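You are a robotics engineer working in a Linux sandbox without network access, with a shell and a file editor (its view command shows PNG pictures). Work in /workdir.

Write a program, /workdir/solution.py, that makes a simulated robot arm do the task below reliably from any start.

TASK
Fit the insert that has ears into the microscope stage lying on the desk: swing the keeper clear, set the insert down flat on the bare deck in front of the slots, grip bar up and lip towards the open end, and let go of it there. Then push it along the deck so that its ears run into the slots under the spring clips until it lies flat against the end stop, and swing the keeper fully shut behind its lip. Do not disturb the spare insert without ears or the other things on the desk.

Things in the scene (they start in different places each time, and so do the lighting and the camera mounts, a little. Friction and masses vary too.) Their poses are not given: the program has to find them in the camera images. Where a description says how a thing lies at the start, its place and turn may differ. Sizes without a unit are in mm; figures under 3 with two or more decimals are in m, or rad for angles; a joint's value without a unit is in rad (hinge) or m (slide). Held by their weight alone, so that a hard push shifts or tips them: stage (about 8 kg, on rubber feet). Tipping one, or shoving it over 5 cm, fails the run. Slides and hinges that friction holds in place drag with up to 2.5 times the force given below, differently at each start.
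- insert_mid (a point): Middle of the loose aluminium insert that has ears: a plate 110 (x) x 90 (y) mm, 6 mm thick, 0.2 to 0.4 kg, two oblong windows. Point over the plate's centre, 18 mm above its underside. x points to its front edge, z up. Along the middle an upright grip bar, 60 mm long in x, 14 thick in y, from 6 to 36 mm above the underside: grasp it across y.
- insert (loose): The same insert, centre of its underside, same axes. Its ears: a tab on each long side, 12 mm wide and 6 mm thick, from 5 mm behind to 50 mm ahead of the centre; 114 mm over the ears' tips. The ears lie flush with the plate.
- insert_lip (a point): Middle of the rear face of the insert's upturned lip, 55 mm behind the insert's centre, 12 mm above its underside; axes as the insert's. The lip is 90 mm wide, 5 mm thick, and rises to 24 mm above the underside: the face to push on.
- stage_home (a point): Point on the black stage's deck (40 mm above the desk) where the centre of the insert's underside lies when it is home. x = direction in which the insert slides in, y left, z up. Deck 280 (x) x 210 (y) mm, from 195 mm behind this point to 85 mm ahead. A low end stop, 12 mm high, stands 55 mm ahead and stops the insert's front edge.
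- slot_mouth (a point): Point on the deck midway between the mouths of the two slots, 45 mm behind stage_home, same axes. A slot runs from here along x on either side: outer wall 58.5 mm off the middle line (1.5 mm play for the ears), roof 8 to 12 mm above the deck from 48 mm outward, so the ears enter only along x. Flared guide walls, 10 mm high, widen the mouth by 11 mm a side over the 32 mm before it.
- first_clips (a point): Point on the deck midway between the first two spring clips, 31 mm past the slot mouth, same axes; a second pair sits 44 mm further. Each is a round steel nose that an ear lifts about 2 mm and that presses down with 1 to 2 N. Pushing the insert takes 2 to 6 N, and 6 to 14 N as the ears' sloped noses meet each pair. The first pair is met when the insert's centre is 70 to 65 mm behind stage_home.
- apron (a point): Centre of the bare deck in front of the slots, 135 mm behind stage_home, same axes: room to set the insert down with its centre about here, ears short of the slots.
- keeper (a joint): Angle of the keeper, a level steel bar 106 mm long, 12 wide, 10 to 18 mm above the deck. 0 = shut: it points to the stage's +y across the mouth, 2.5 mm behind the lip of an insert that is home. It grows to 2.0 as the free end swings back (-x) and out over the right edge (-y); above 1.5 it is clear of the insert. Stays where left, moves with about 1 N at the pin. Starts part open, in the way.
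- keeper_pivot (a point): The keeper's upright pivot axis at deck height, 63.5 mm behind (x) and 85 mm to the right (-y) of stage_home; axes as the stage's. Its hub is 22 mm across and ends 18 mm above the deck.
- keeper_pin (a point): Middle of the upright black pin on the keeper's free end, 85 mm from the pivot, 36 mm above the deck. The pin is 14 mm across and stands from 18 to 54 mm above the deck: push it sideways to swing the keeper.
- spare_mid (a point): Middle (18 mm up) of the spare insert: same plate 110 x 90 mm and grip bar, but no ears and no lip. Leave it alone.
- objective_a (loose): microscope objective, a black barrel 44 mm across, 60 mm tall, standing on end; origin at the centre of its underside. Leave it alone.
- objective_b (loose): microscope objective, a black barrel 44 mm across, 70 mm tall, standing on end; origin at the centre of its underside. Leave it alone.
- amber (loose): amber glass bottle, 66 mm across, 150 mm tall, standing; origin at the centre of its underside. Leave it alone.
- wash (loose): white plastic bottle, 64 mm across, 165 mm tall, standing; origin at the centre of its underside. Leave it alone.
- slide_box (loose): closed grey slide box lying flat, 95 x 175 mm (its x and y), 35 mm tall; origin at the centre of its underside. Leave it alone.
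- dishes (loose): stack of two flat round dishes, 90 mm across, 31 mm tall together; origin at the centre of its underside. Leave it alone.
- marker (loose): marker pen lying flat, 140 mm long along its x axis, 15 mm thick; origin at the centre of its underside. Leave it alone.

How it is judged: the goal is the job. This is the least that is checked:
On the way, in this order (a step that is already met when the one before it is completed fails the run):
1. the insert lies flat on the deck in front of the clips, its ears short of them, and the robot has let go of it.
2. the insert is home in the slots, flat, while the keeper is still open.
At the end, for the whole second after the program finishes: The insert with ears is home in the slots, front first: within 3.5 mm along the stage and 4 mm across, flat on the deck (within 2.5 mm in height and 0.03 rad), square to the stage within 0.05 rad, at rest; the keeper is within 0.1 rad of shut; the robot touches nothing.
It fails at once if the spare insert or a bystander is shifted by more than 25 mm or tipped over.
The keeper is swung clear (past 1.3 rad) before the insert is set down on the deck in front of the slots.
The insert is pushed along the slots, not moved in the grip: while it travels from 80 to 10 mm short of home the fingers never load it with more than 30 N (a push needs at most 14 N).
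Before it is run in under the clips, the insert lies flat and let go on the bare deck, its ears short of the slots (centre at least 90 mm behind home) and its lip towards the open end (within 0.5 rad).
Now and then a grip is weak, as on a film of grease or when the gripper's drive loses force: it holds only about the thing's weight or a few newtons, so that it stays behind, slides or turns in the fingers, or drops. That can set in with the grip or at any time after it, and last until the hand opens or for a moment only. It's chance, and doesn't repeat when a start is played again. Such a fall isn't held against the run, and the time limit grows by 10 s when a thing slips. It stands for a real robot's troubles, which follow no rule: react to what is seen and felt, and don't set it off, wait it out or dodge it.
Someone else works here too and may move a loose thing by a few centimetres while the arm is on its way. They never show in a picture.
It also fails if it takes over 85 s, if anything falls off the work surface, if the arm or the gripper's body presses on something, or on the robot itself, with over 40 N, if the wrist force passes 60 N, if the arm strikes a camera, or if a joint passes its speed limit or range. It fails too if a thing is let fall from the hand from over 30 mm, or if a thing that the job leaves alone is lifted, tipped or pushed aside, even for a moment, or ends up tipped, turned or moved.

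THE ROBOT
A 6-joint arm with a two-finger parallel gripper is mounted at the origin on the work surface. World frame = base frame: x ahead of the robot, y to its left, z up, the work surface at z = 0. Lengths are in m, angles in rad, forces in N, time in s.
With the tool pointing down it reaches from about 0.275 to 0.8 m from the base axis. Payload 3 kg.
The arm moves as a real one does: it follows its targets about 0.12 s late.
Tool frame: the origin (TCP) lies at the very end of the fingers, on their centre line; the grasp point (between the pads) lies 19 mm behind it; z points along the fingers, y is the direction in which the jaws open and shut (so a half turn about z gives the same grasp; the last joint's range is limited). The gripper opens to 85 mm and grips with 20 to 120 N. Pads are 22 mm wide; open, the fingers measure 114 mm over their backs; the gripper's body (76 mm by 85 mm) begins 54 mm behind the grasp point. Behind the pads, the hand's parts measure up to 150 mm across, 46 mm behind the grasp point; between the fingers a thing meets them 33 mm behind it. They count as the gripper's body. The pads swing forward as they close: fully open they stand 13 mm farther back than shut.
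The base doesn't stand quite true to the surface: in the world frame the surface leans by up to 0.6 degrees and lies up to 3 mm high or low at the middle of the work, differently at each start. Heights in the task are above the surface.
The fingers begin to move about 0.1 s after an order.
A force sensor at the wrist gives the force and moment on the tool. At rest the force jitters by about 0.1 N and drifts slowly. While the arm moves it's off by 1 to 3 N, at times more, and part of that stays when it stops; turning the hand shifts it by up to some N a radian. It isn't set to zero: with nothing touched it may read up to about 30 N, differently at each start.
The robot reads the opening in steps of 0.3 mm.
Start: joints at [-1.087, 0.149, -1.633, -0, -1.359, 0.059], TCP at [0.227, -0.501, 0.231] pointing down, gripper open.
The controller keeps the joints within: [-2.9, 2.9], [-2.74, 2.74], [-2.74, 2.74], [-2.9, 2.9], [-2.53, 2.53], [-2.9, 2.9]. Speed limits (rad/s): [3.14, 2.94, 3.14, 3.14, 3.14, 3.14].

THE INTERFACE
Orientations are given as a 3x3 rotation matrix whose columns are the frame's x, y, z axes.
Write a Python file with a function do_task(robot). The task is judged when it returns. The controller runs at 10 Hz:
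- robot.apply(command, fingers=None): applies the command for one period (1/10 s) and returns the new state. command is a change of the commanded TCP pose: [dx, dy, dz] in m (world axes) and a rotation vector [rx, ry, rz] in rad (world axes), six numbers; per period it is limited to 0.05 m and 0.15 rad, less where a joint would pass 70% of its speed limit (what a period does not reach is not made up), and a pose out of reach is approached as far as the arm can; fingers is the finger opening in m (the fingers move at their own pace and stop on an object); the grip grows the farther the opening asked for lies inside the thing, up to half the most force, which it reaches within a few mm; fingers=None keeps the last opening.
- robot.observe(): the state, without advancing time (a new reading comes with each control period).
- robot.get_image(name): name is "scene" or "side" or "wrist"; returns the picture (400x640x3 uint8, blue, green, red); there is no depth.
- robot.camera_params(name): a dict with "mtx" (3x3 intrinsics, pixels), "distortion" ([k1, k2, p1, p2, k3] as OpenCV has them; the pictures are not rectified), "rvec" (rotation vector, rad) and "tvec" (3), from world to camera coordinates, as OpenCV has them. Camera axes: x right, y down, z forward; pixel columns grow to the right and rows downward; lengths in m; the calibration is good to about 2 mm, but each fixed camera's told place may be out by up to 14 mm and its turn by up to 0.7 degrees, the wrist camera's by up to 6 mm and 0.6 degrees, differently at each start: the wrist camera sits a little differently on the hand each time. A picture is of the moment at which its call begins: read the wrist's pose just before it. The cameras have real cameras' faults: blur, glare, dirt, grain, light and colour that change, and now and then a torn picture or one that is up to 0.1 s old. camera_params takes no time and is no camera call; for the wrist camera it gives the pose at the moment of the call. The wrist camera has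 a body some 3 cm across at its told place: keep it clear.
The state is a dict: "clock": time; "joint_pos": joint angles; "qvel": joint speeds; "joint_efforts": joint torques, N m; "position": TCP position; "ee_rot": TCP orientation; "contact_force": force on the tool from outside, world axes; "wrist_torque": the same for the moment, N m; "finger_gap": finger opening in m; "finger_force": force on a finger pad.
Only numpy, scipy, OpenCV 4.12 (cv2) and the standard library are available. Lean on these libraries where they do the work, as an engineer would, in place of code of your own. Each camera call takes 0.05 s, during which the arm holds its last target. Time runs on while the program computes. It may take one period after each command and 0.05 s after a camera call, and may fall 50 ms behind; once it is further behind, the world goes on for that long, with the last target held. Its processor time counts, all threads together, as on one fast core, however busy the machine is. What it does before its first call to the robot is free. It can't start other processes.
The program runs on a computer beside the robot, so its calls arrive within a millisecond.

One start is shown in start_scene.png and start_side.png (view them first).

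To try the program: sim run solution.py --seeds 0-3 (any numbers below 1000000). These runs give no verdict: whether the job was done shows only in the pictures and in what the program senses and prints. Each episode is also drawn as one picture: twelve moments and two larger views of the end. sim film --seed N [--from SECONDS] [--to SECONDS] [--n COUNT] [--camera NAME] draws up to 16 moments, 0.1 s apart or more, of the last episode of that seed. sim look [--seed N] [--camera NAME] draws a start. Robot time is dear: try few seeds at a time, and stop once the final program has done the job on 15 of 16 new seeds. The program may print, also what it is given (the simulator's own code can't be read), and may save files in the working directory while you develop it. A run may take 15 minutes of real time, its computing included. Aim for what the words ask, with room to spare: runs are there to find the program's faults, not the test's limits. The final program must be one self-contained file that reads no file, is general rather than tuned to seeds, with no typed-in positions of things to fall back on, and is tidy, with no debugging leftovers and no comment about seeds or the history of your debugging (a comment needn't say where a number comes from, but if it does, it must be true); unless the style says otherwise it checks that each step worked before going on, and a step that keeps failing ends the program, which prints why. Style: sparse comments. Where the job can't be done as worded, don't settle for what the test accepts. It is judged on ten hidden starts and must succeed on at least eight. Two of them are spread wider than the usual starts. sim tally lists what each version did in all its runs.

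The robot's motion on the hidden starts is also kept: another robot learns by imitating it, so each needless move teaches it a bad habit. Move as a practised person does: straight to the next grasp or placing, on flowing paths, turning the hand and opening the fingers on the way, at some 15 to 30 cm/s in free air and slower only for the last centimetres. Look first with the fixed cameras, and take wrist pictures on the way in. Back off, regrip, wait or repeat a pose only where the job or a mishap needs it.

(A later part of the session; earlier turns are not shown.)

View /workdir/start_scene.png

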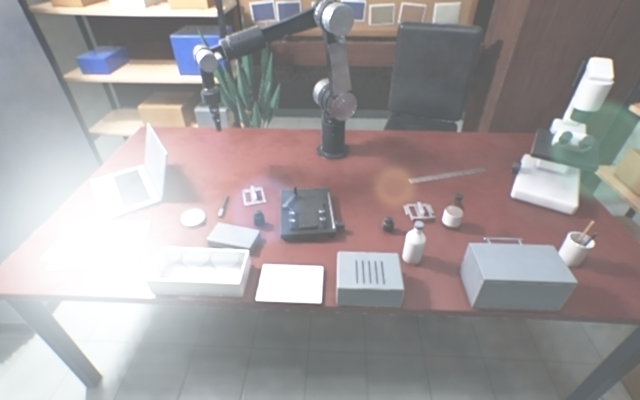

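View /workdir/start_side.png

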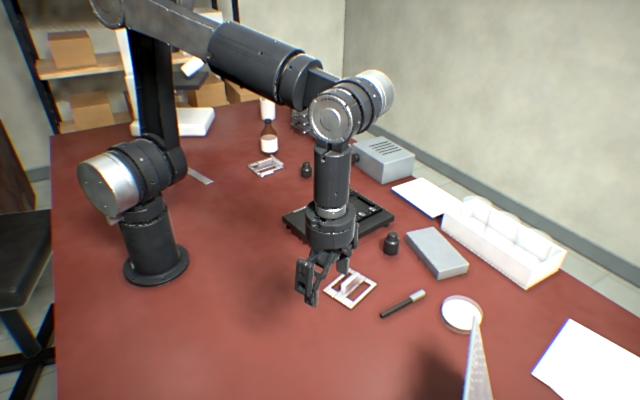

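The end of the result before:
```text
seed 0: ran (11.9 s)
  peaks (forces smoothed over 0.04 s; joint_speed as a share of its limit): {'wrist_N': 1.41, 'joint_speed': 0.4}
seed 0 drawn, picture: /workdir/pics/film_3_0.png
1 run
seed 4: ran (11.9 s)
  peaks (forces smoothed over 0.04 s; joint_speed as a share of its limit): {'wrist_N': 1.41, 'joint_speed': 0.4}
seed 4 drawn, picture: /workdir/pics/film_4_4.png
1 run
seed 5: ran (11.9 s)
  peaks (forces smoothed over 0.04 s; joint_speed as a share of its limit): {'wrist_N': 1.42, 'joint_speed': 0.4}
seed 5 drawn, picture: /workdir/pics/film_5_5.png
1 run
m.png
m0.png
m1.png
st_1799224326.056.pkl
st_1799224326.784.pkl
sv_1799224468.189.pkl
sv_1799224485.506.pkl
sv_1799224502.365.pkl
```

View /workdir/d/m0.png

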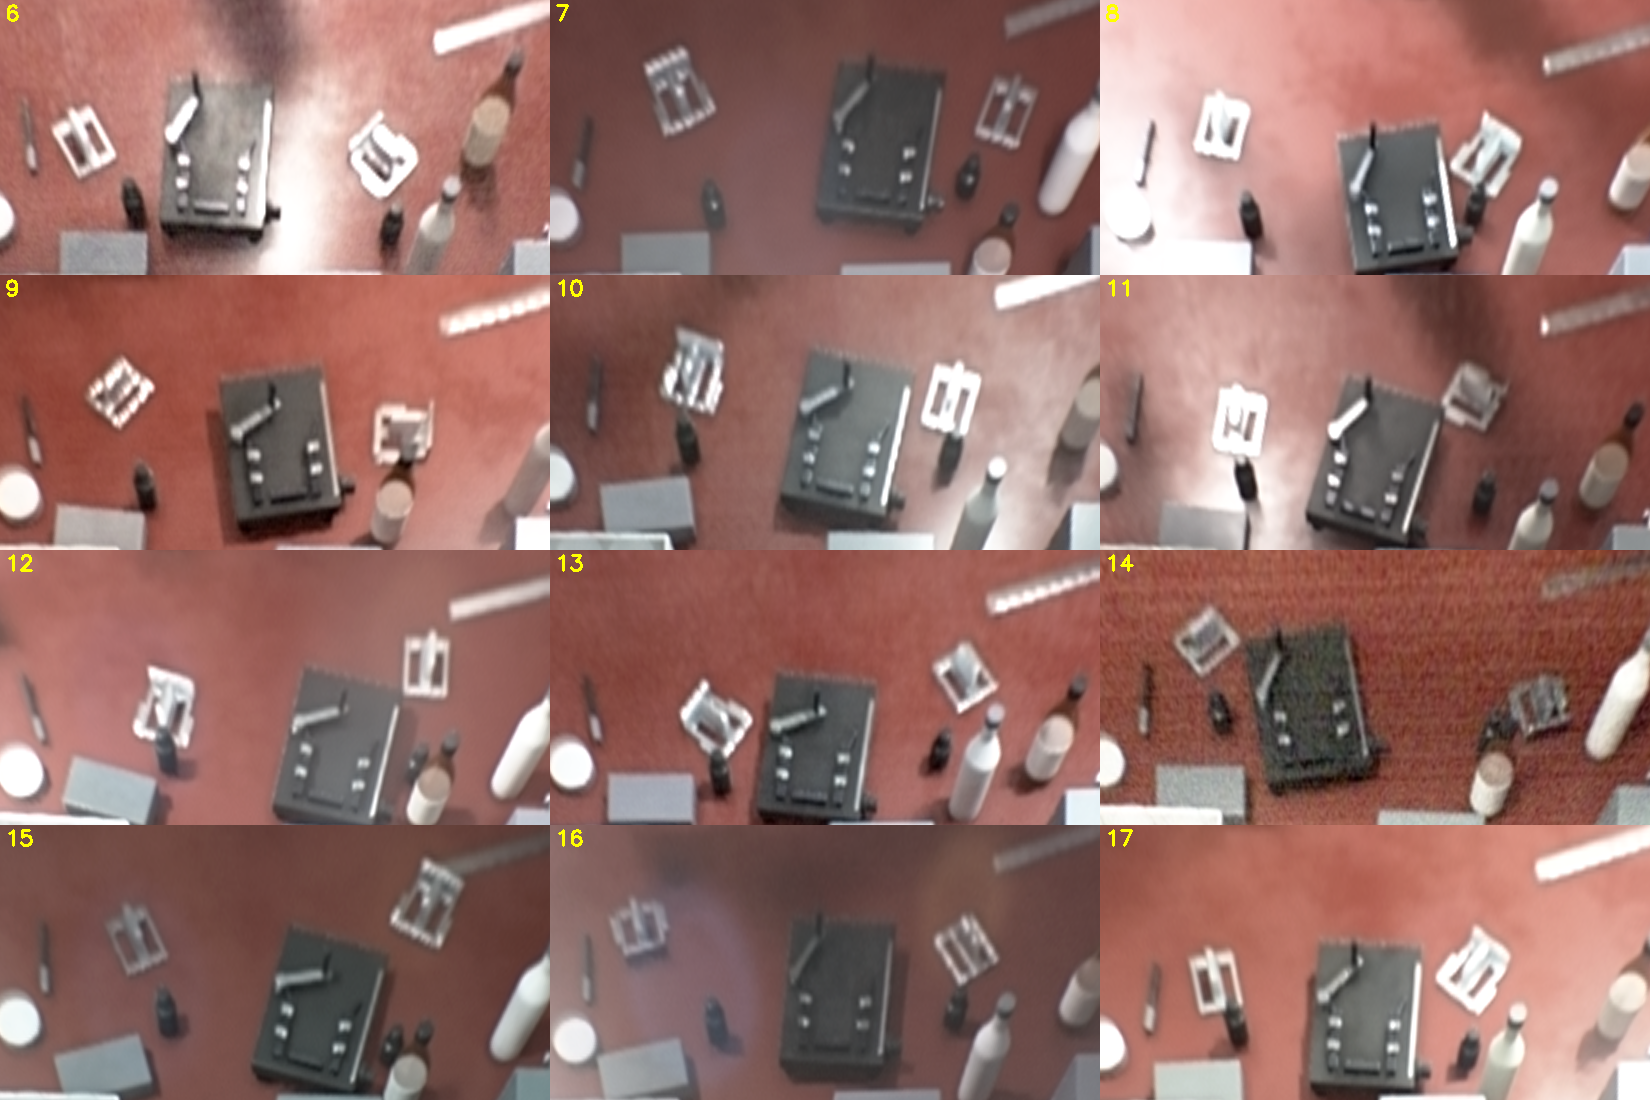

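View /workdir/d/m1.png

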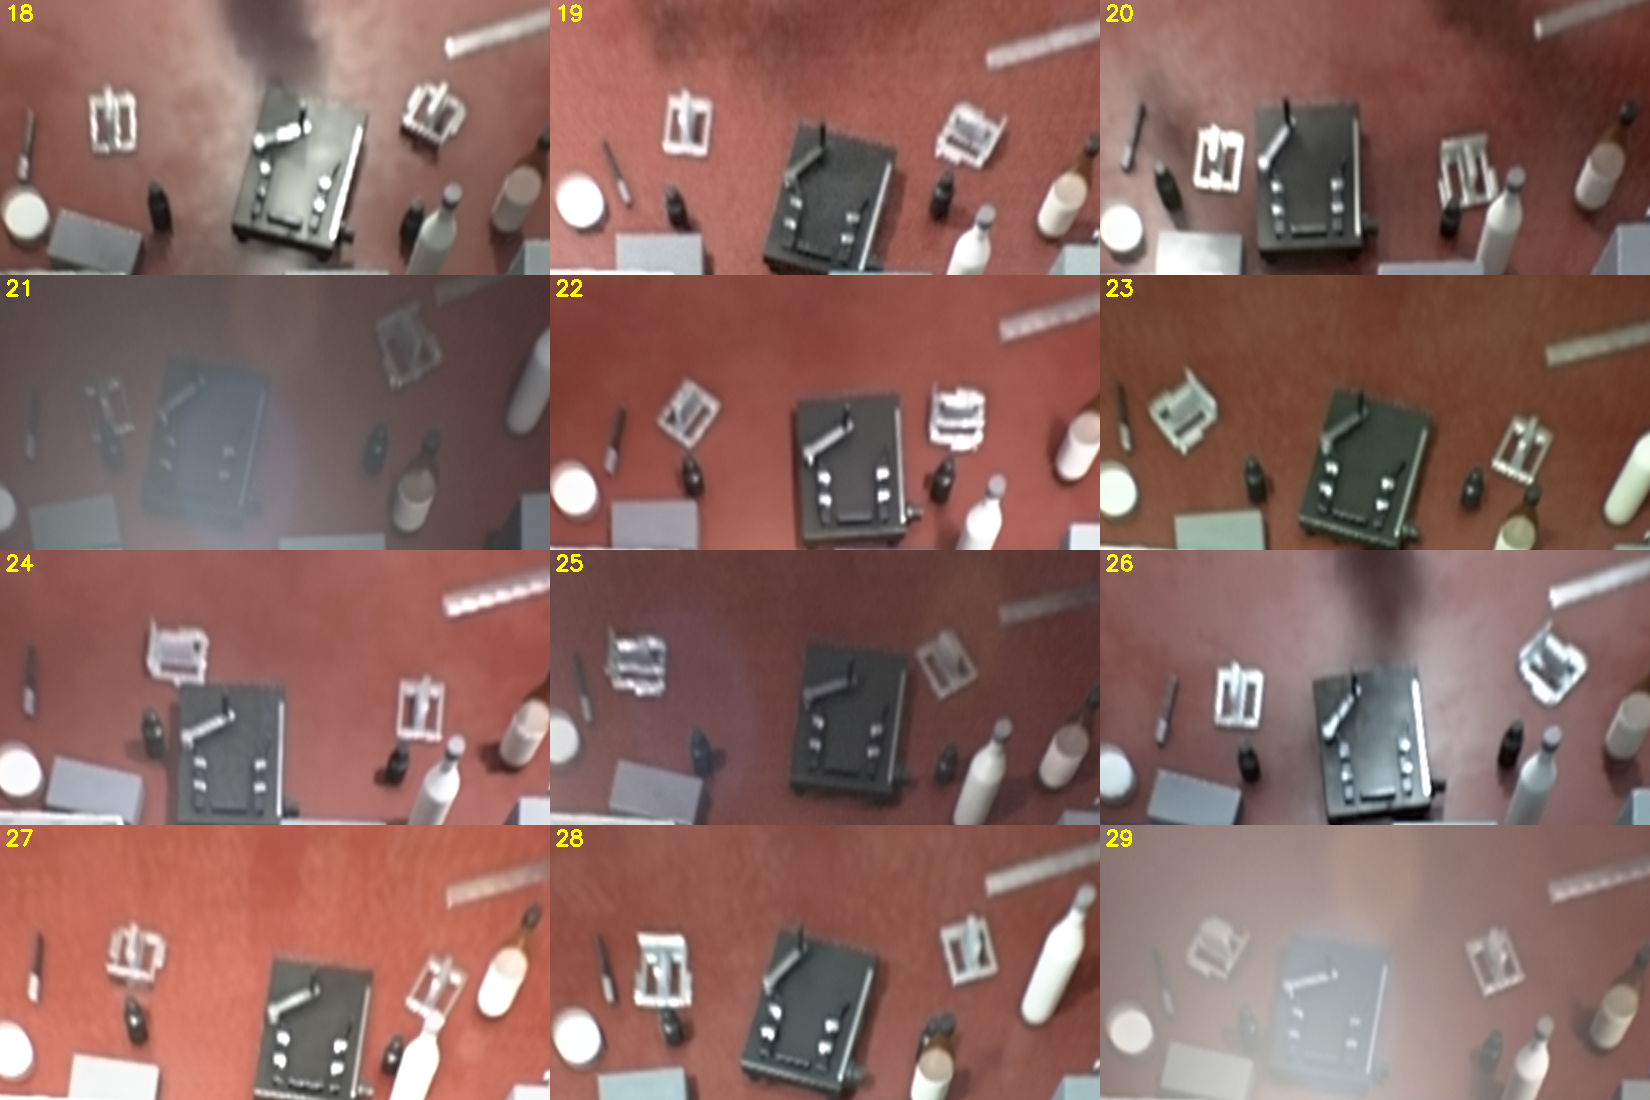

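```bash
cd /workdir; cat > a2.py <<'E'
import pickle,glob,cv2,numpy as np
np.set_printoptions(precision=4,suppress=True,linewidth=200)
for k,f in enumerate(sorted(glob.glob('d/sv_*'))):
    log,tr=pickle.load(open(f,'rb'))
    W=[l[3] for l in log if l[0]=='wrist']
    I=[W[i] for i in (0,1,3,4,6,7,9,10,12,15,16,18)]
    cv2.imwrite(f'd/m{k}.png',np.vstack([np.hstack(I[i:i+3]) for i in range(0,12,3)]))
for c,s in tr[:40]: print(round(s['clock'],2),c,s['position'],s['contact_force'],s['finger_gap'],s['joint_pos'][[0,5]])
E
python3 a2.py
```

View /workdir/d/m0.png

View /workdir/d/m1.png

View /workdir/d/m2.png

```text
0.35 [ 0.2286 -0.4979  0.2306 -1.139 ] [ 0.2266 -0.5009  0.2308] [ 1.1687 -6.6436 -1.3301] 0.085263 [-1.0871  0.0589]
0.45 [ 0.2341 -0.4897  0.2302 -1.1194] [ 0.2275 -0.5001  0.2311] [ 0.4097 -7.4065 -0.8417] 0.07325000000000001 [-1.085   0.0589]
0.55 [ 0.2426 -0.4769  0.2296 -1.0892] [ 0.2321 -0.4926  0.2309] [ 0.3274 -7.5819 -1.309 ] 0.059186 [-1.071   0.0554]
0.65 [ 0.2535 -0.4604  0.2289 -1.0502] [ 0.2406 -0.4797  0.2301] [ 1.3295 -6.9114 -1.1884] 0.04395 [-1.0456  0.0506]
0.75 [ 0.2664 -0.441   0.228  -1.0044] [ 0.2516 -0.4631  0.2295] [ 0.8378 -6.6237 -1.5656] 0.040141 [-1.0116  0.0457]
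0.85 [ 0.2806 -0.4196  0.227  -0.9538] [ 0.2644 -0.4441  0.2289] [ 2.1134 -7.4205 -2.2886] 0.040141 [-0.9713  0.0412]
0.95 [ 0.2956 -0.397   0.2259 -0.9002] [ 0.2784 -0.4231  0.228 ] [ 0.8806 -6.078  -0.4875] 0.040141 [-0.9251  0.0379]
1.1 [ 0.311  -0.3739  0.2248 -0.8457] [ 0.2963 -0.3959  0.2272] [-0.4634 -7.8701  0.5938] 0.040141 [-0.8628  0.0357]
1.2 [ 0.326  -0.3513  0.2238 -0.7922] [ 0.3088 -0.3778  0.2262] [-0.1156 -5.8588 -0.6258] 0.040141 [-0.8191  0.0357]
1.3 [ 0.3402 -0.3299  0.2228 -0.7416] [ 0.3233 -0.3554  0.2249] [ 0.929  -5.1457 -1.1017] 0.040141 [-0.7653  0.0357]
1.4 [ 0.3531 -0.3105  0.2219 -0.6958] [ 0.3377 -0.3338  0.2241] [ 1.9974 -8.3187 -1.6398] 0.040141 [-0.7114  0.0359]
1.5 [ 0.364  -0.294   0.2211 -0.6568] [ 0.3509 -0.314   0.2234] [ 0.4221 -7.3497 -1.2865] 0.040141 [-0.6614  0.0394]
1.6 [ 0.3725 -0.2812  0.2205 -0.6265] [ 0.3621 -0.297   0.2226] [ 2.0523 -5.4299 -2.4444] 0.040141 [-0.6179  0.0425]
1.75 [ 0.378  -0.2729  0.2201 -0.607 ] [ 0.3729 -0.2809  0.2218] [ 0.4798 -7.4875 -0.0728] 0.040141 [-0.5762  0.0467]
1.85 [ 0.38 -0.27  0.22 -0.6 ] [ 0.3772 -0.2747  0.2212] [ 1.9386 -6.9395 -2.0721] 0.040141 [-0.56    0.0489]
1.95 [ 0.38 -0.27  0.22 -0.6 ] [ 0.3797 -0.2708  0.2208] [ 1.0876 -6.7897 -1.0881] 0.040141 [-0.5503  0.0502]
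2.05 [ 0.38 -0.27  0.22 -0.6 ] [ 0.3802 -0.2701  0.2207] [ 1.1365 -7.0367 -1.4465] 0.040141 [-0.5484  0.0508]
2.15 [ 0.38 -0.27  0.22 -0.6 ] [ 0.3802 -0.2701  0.2207] [ 0.9645 -7.1149 -1.4785] 0.040141 [-0.5483  0.051 ]
2.3 [ 0.3809 -0.2666  0.22   -0.6   ] [ 0.3802 -0.2701  0.2207] [ 1.0077 -7.8965 -1.0111] 0.040141 [-0.5482  0.0524]
2.4 [ 0.3834 -0.2569  0.22   -0.6   ] [ 0.3808 -0.2671  0.2202] [ 0.4806 -8.7662 -1.2065] 0.026663000000000003 [-0.5421  0.0603]
2.5 [ 0.3873 -0.2419  0.22   -0.6   ] [ 0.3831 -0.2585  0.2201] [ 1.0157 -7.8688 -0.6604] 0.011720000000000001 [-0.5236  0.0796]
2.6 [ 0.3923 -0.2226  0.22   -0.6   ] [ 0.387  -0.2443  0.2202] [ 1.7337 -7.5644 -0.4659] 0.000293 [-0.4923  0.1105]
2.7 [ 0.3981 -0.2     0.22   -0.6   ] [ 0.3923 -0.2258  0.2204] [ 1.6161 -7.1375 -0.599 ] 0.0 [-0.4509  0.1516]
2.8 [ 0.4046 -0.175   0.22   -0.6   ] [ 0.3984 -0.204   0.2204] [ 1.8754 -7.2333 -1.1867] 0.0 [-0.401   0.2016]
2.9 [ 0.4115 -0.1485  0.22   -0.6   ] [ 0.4052 -0.1796  0.2206] [ 2.2252 -7.6915 -1.6448] 0.0 [-0.3441  0.2583]
3.05 [ 0.4185 -0.1215  0.22   -0.6   ] [ 0.4138 -0.1477  0.2208] [ 0.99   -8.3899 -2.4116] 0.0 [-0.2692  0.33  ]
3.15 [ 0.4254 -0.095   0.22   -0.6   ] [ 0.4197 -0.1261  0.2208] [ 0.7682 -9.3649 -1.048 ] 0.0 [-0.2181  0.3848]
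3.25 [ 0.4319 -0.07    0.22   -0.6   ] [ 0.4263 -0.1001  0.2207] [ 0.8039 -6.8255  0.8723] 0.0 [-0.1567  0.4454]
3.35 [ 0.4377 -0.0474  0.22   -0.6   ] [ 0.4315 -0.0745  0.2207] [ 2.0413 -6.3588 -0.3418] 0.0 [-0.097  0.504]
3.45 [ 0.4427 -0.0281  0.22   -0.6   ] [ 0.4352 -0.0512  0.2203] [-0.6755 -7.3973 -1.3743] 0.0 [-0.0432  0.5568]
3.55 [ 0.4466 -0.0131  0.22   -0.6   ] [ 0.4397 -0.0313  0.2203] [ 1.6642 -7.7675 -1.1703] 0.0 [0.0023 0.6015]
3.7 [ 0.4491 -0.0034  0.22   -0.6   ] [ 0.4448 -0.0124  0.2204] [ 1.534  -6.5105 -1.4391] 0.0 [0.0448 0.6422]
3.8 [ 0.45  0.    0.22 -0.6 ] [ 0.4478 -0.0051  0.2206] [ 1.5233 -7.4538 -1.6075] 0.0 [0.0608 0.6601]
3.9 [ 0.45  0.    0.22 -0.6 ] [ 0.4498 -0.0007  0.2205] [ 1.2641 -6.3262 -1.8095] 0.0 [0.0704 0.6694]
4.0 [ 0.45  0.    0.22 -0.6 ] [0.4504 0.0001 0.2203] [ 1.4006 -7.0622 -1.2912] 0.0 [0.0722 0.6718]
4.1 [ 0.45  0.    0.22 -0.6 ] [0.4499 0.0001 0.2203] [ 0.9406 -7.2026 -1.0619] 0.0 [0.0722 0.6721]
4.25 [ 0.4492  0.      0.2178 -0.6   ] [0.4501 0.0001 0.2204] [ 1.0034 -7.1347 -1.1628] 0.0 [0.0722 0.6722]
4.35 [ 0.4469  0.      0.2117 -0.6   ] [0.45   0.0001 0.2204] [ 1.4451 -7.1556 -0.7368] 0.0 [0.0722 0.6721]
4.45 [ 0.4435  0.      0.2027 -0.6   ] [0.4489 0.     0.2158] [ 1.974  -5.8206  0.3564] 0.0 [0.0722 0.6725]
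4.55 [ 0.4394  0.      0.1918 -0.6   ] [ 0.4449 -0.0003  0.2043] [ 0.2243 -7.718  -0.9548] 0.0 [0.0722 0.6732]
```

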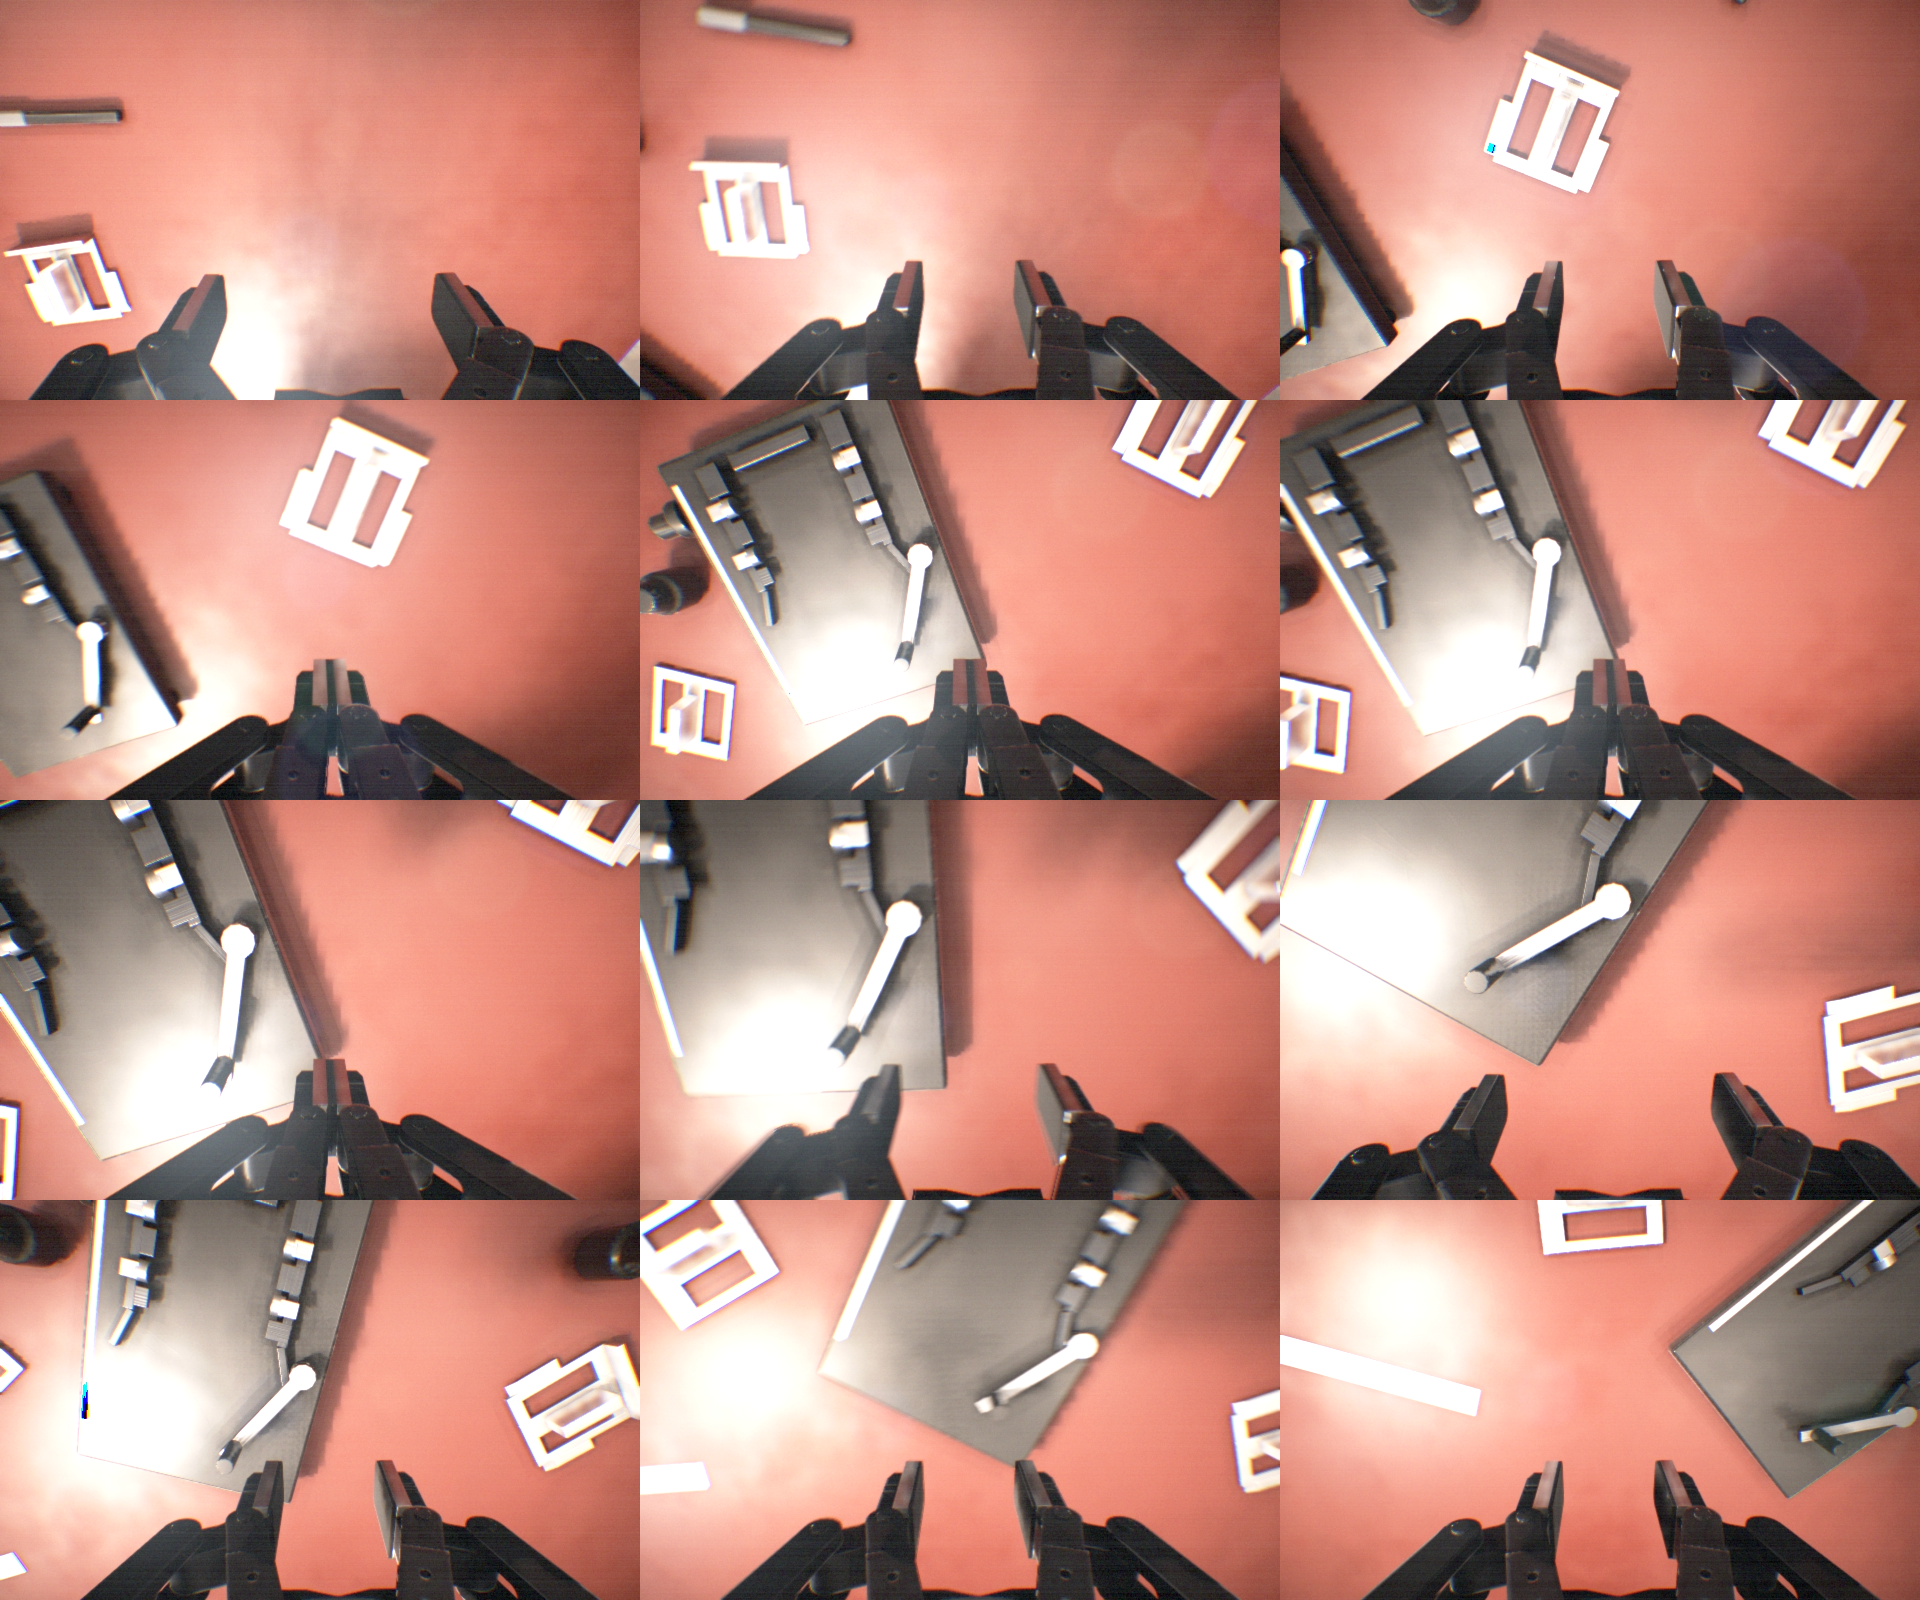

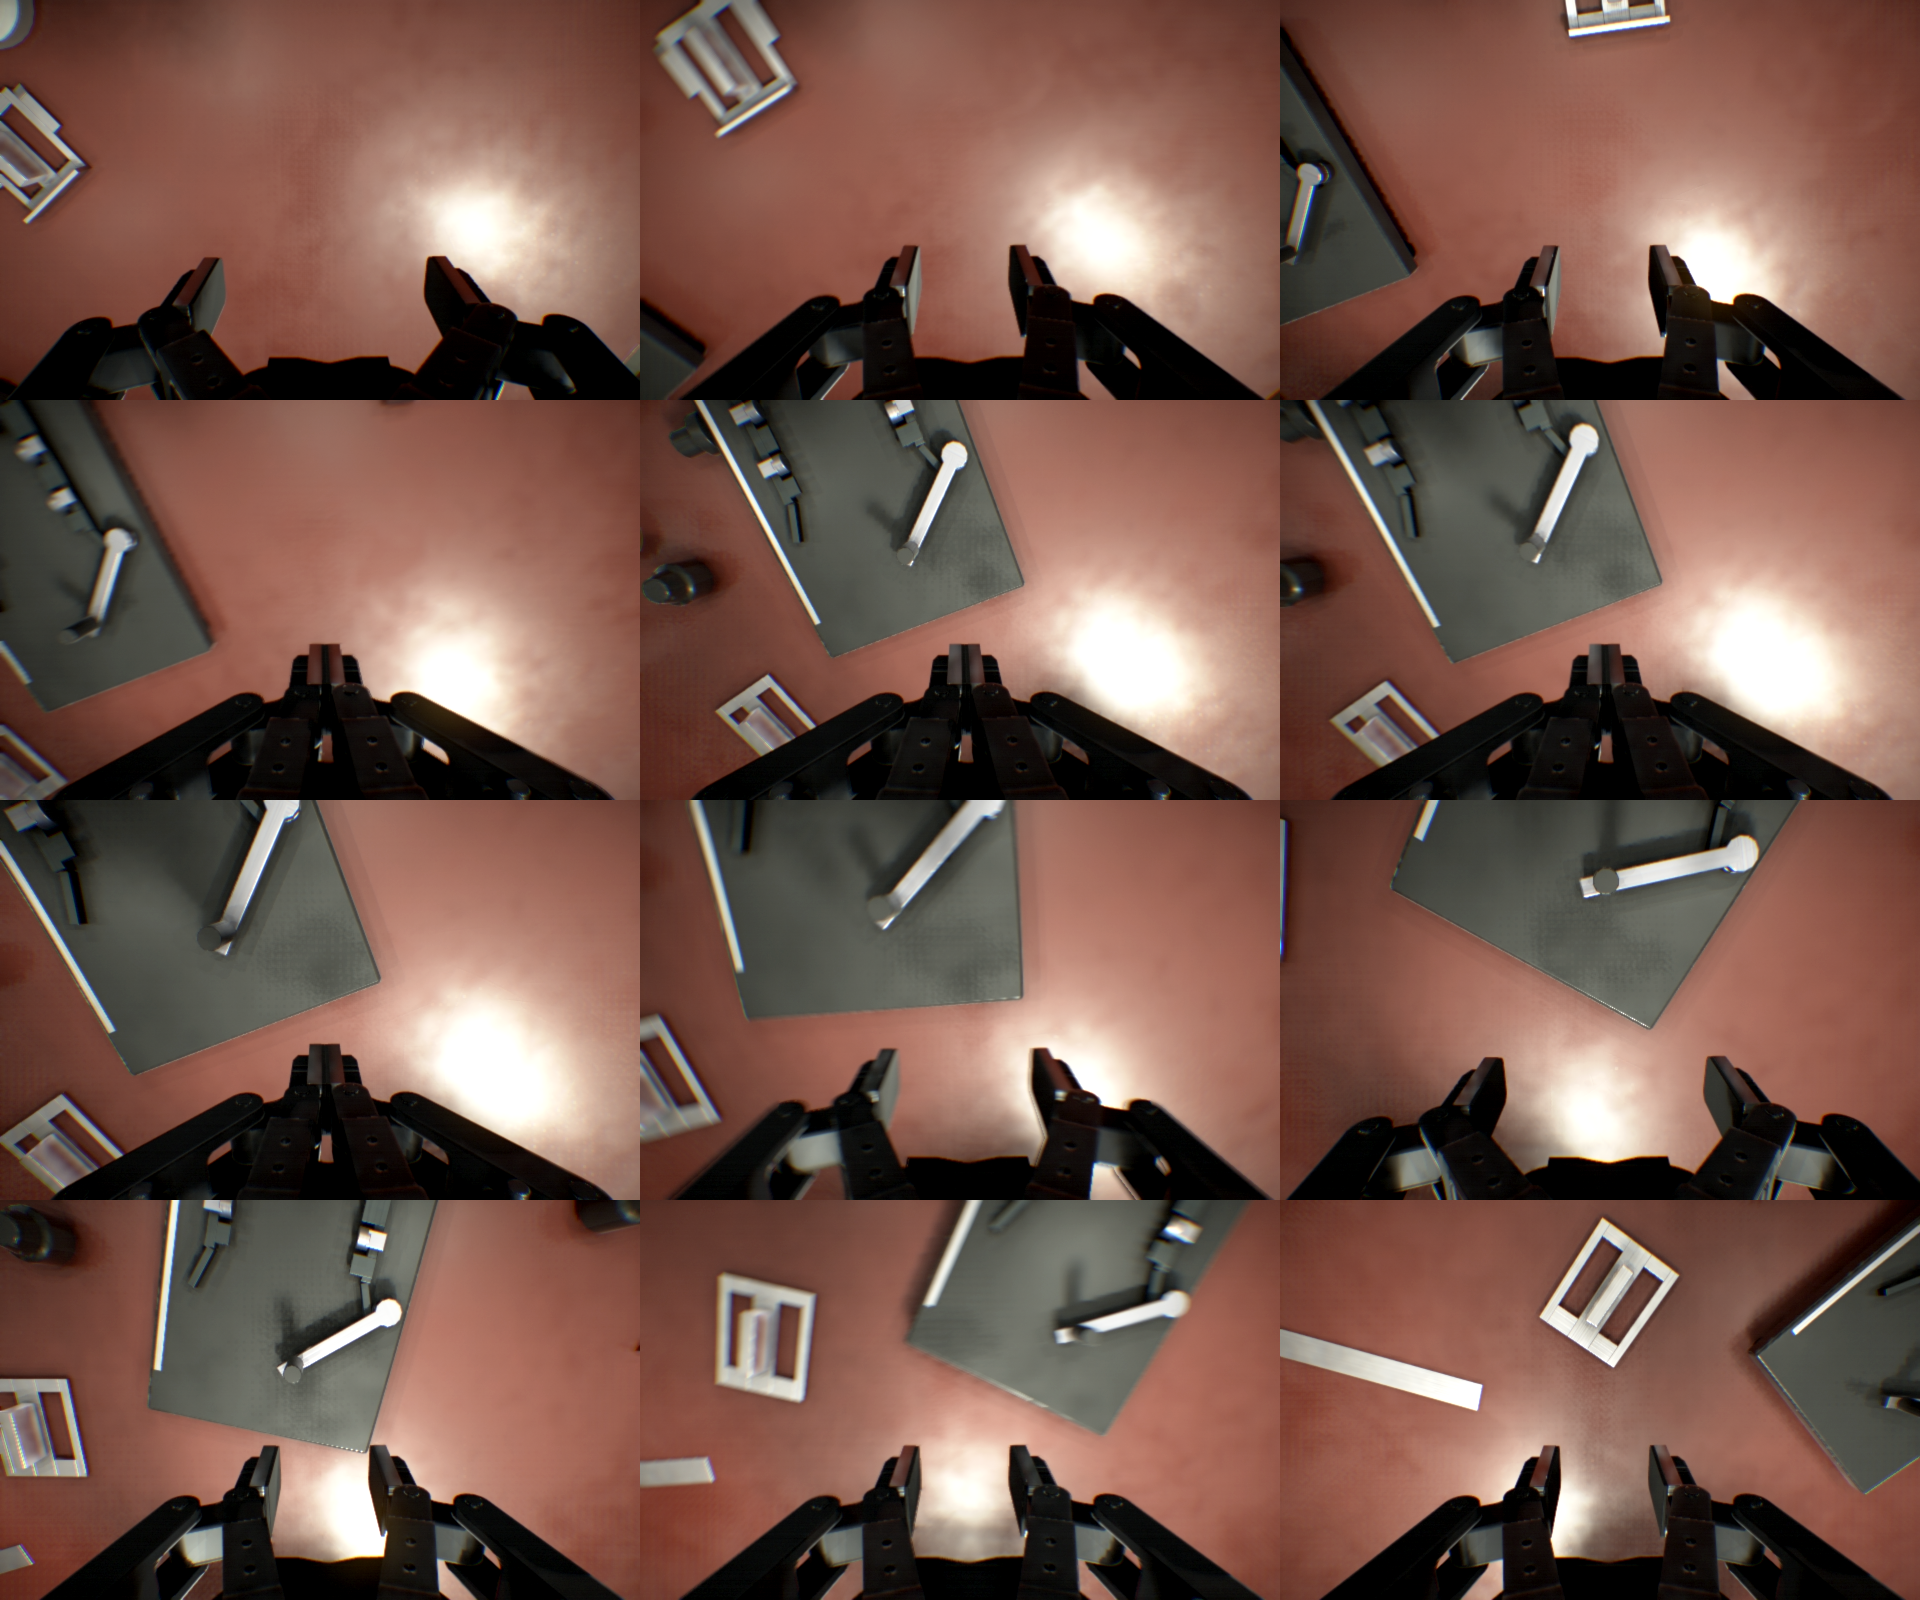

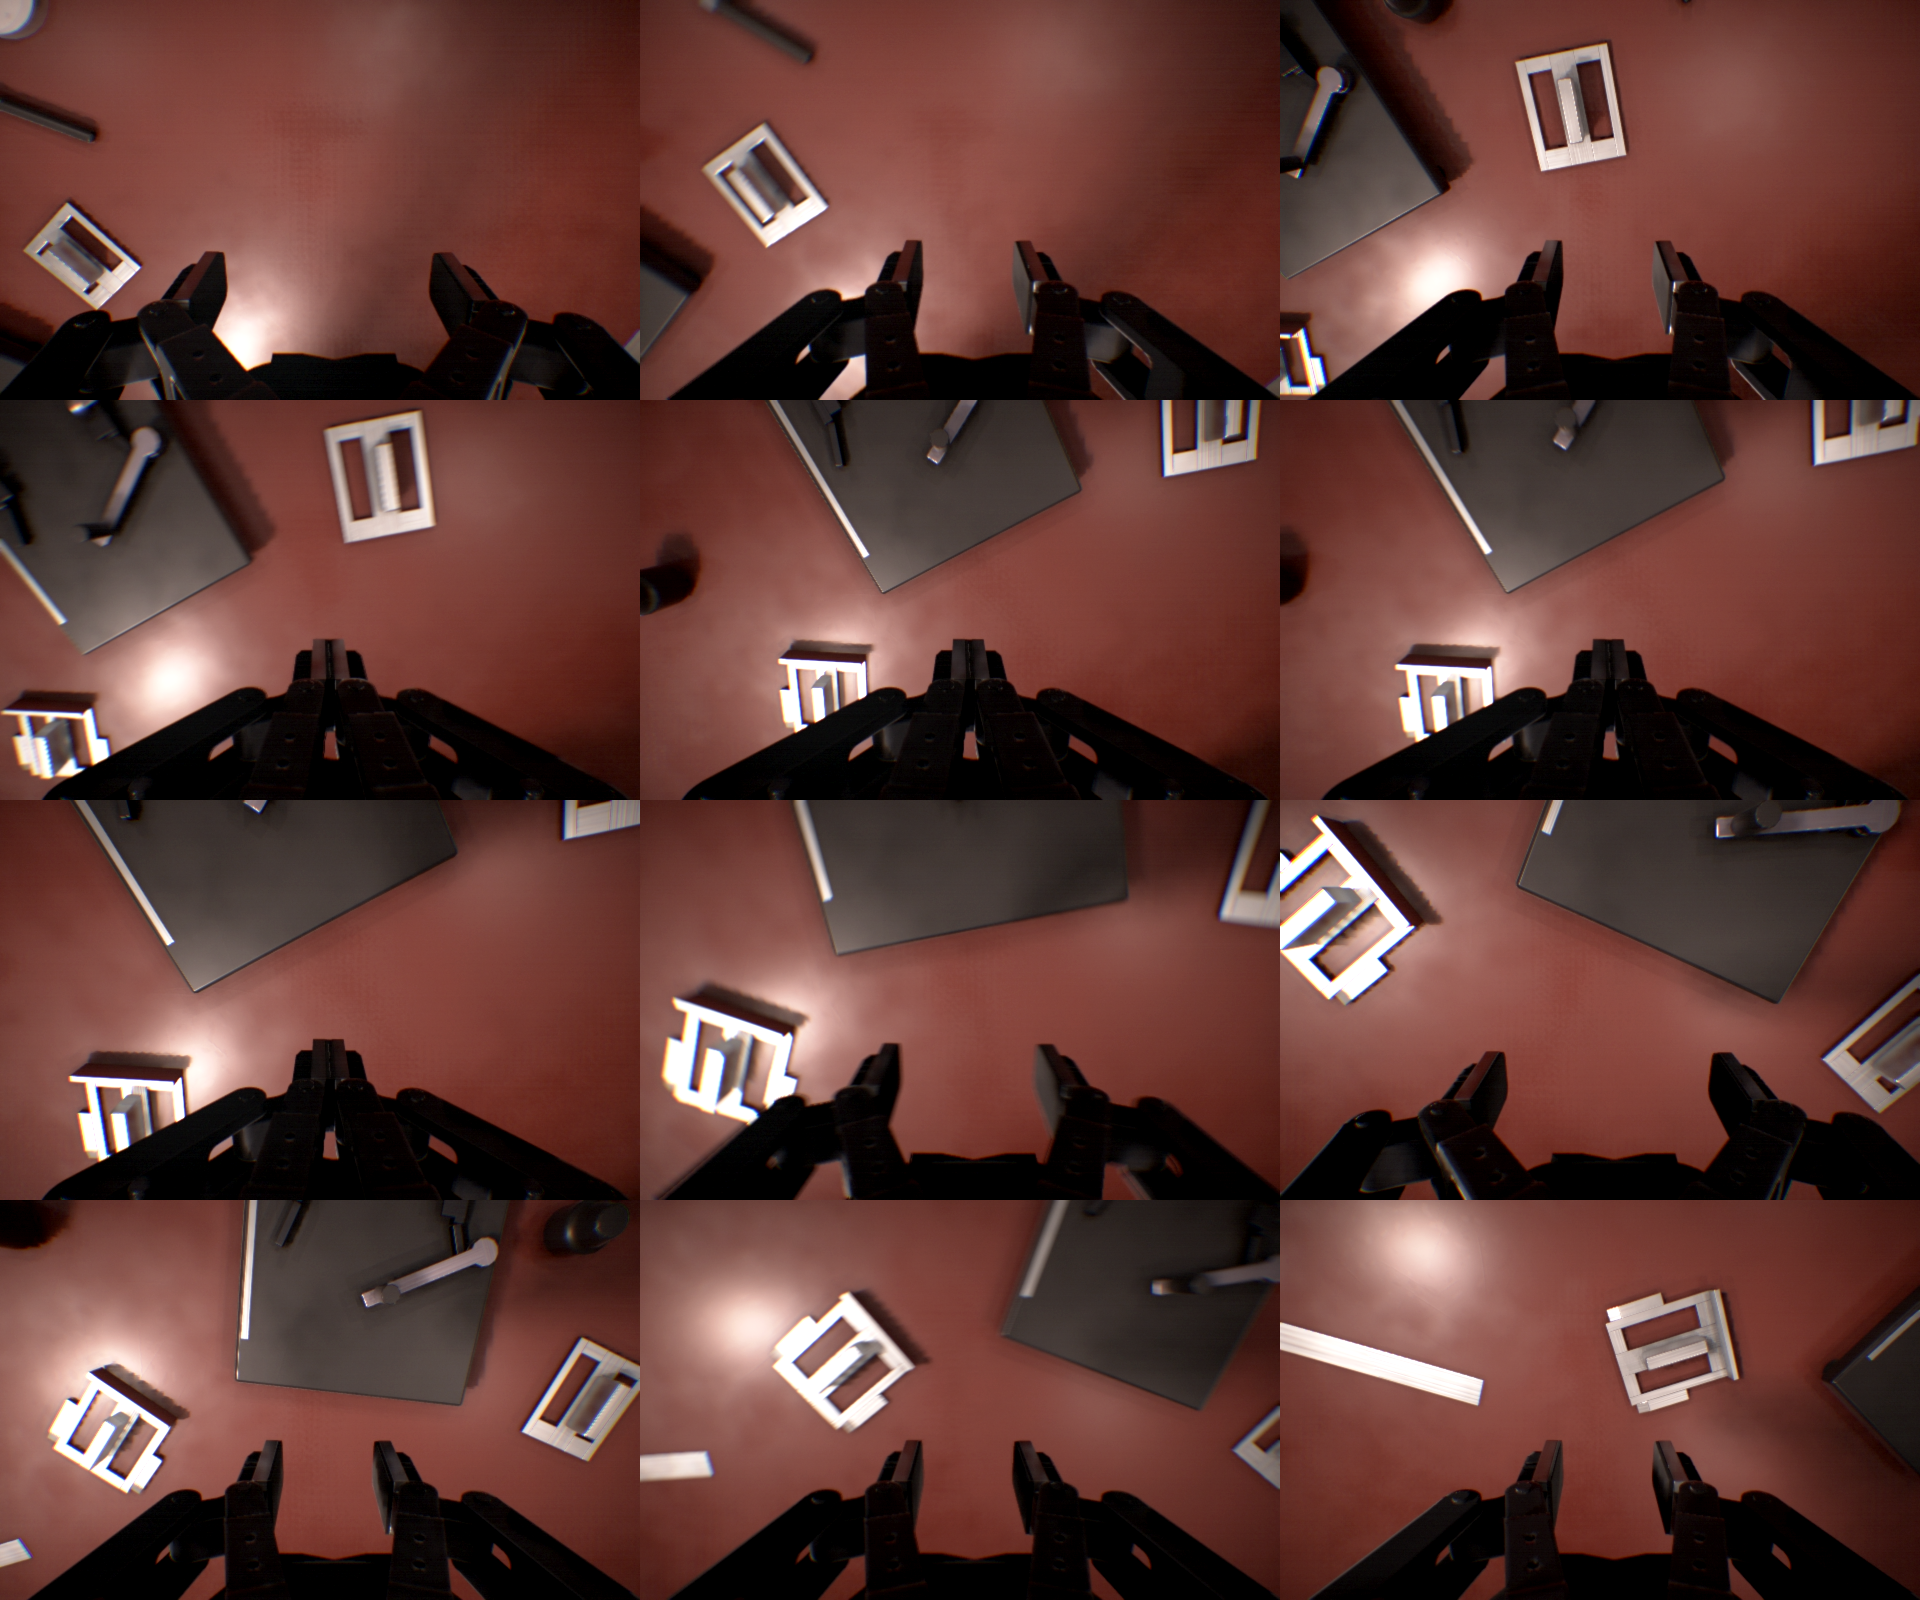

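```bash
cd /workdir; cat > a3.py <<'E'
import pickle,glob,cv2,numpy as np
rows=[]
for k,f in enumerate(sorted(glob.glob('d/sv_*'))):
    log,tr=pickle.load(open(f,'rb'))
    W=[l for l in log if l[0]=='wrist']
    row=[]
    for i in (0,3,6):
        _,s,c,im=W[i]
        im=(255*(im/255.)**.6).astype('u1')
        g=s['finger_gap']/2; z={0:-.013,3:-.002,6:0}[i]
        P=np.array([[.011,g,z],[-.011,g,z],[.011,g+.007,z],[.011,-g,z],[-.011,-g,z],[.011,-g-.007,z],[.011,g,z-.0375],[.011,-g,z-.0375]])@s['ee_rot'].T+s['position']
        uv=cv2.projectPoints(P,c['rvec'],c['tvec'],c['mtx'],c['distortion'])[0][:,0]
        x0,x1={0:(160,500),3:(230,420),6:(280,380)}[i]
        big=cv2.resize(im[220:350,x0:x1],None,fx=3,fy=3,interpolation=cv2.INTER_CUBIC)
        for u,v in uv: cv2.circle(big,(int((u-x0+.5)*3),int((v-220+.5)*3)),2,(0,255,0),-1)
        row.append(big)
    rows.append(np.hstack(row))
cv2.imwrite('d/m.png',np.vstack(rows))
E
python3 a3.py
```

View /workdir/d/m.png

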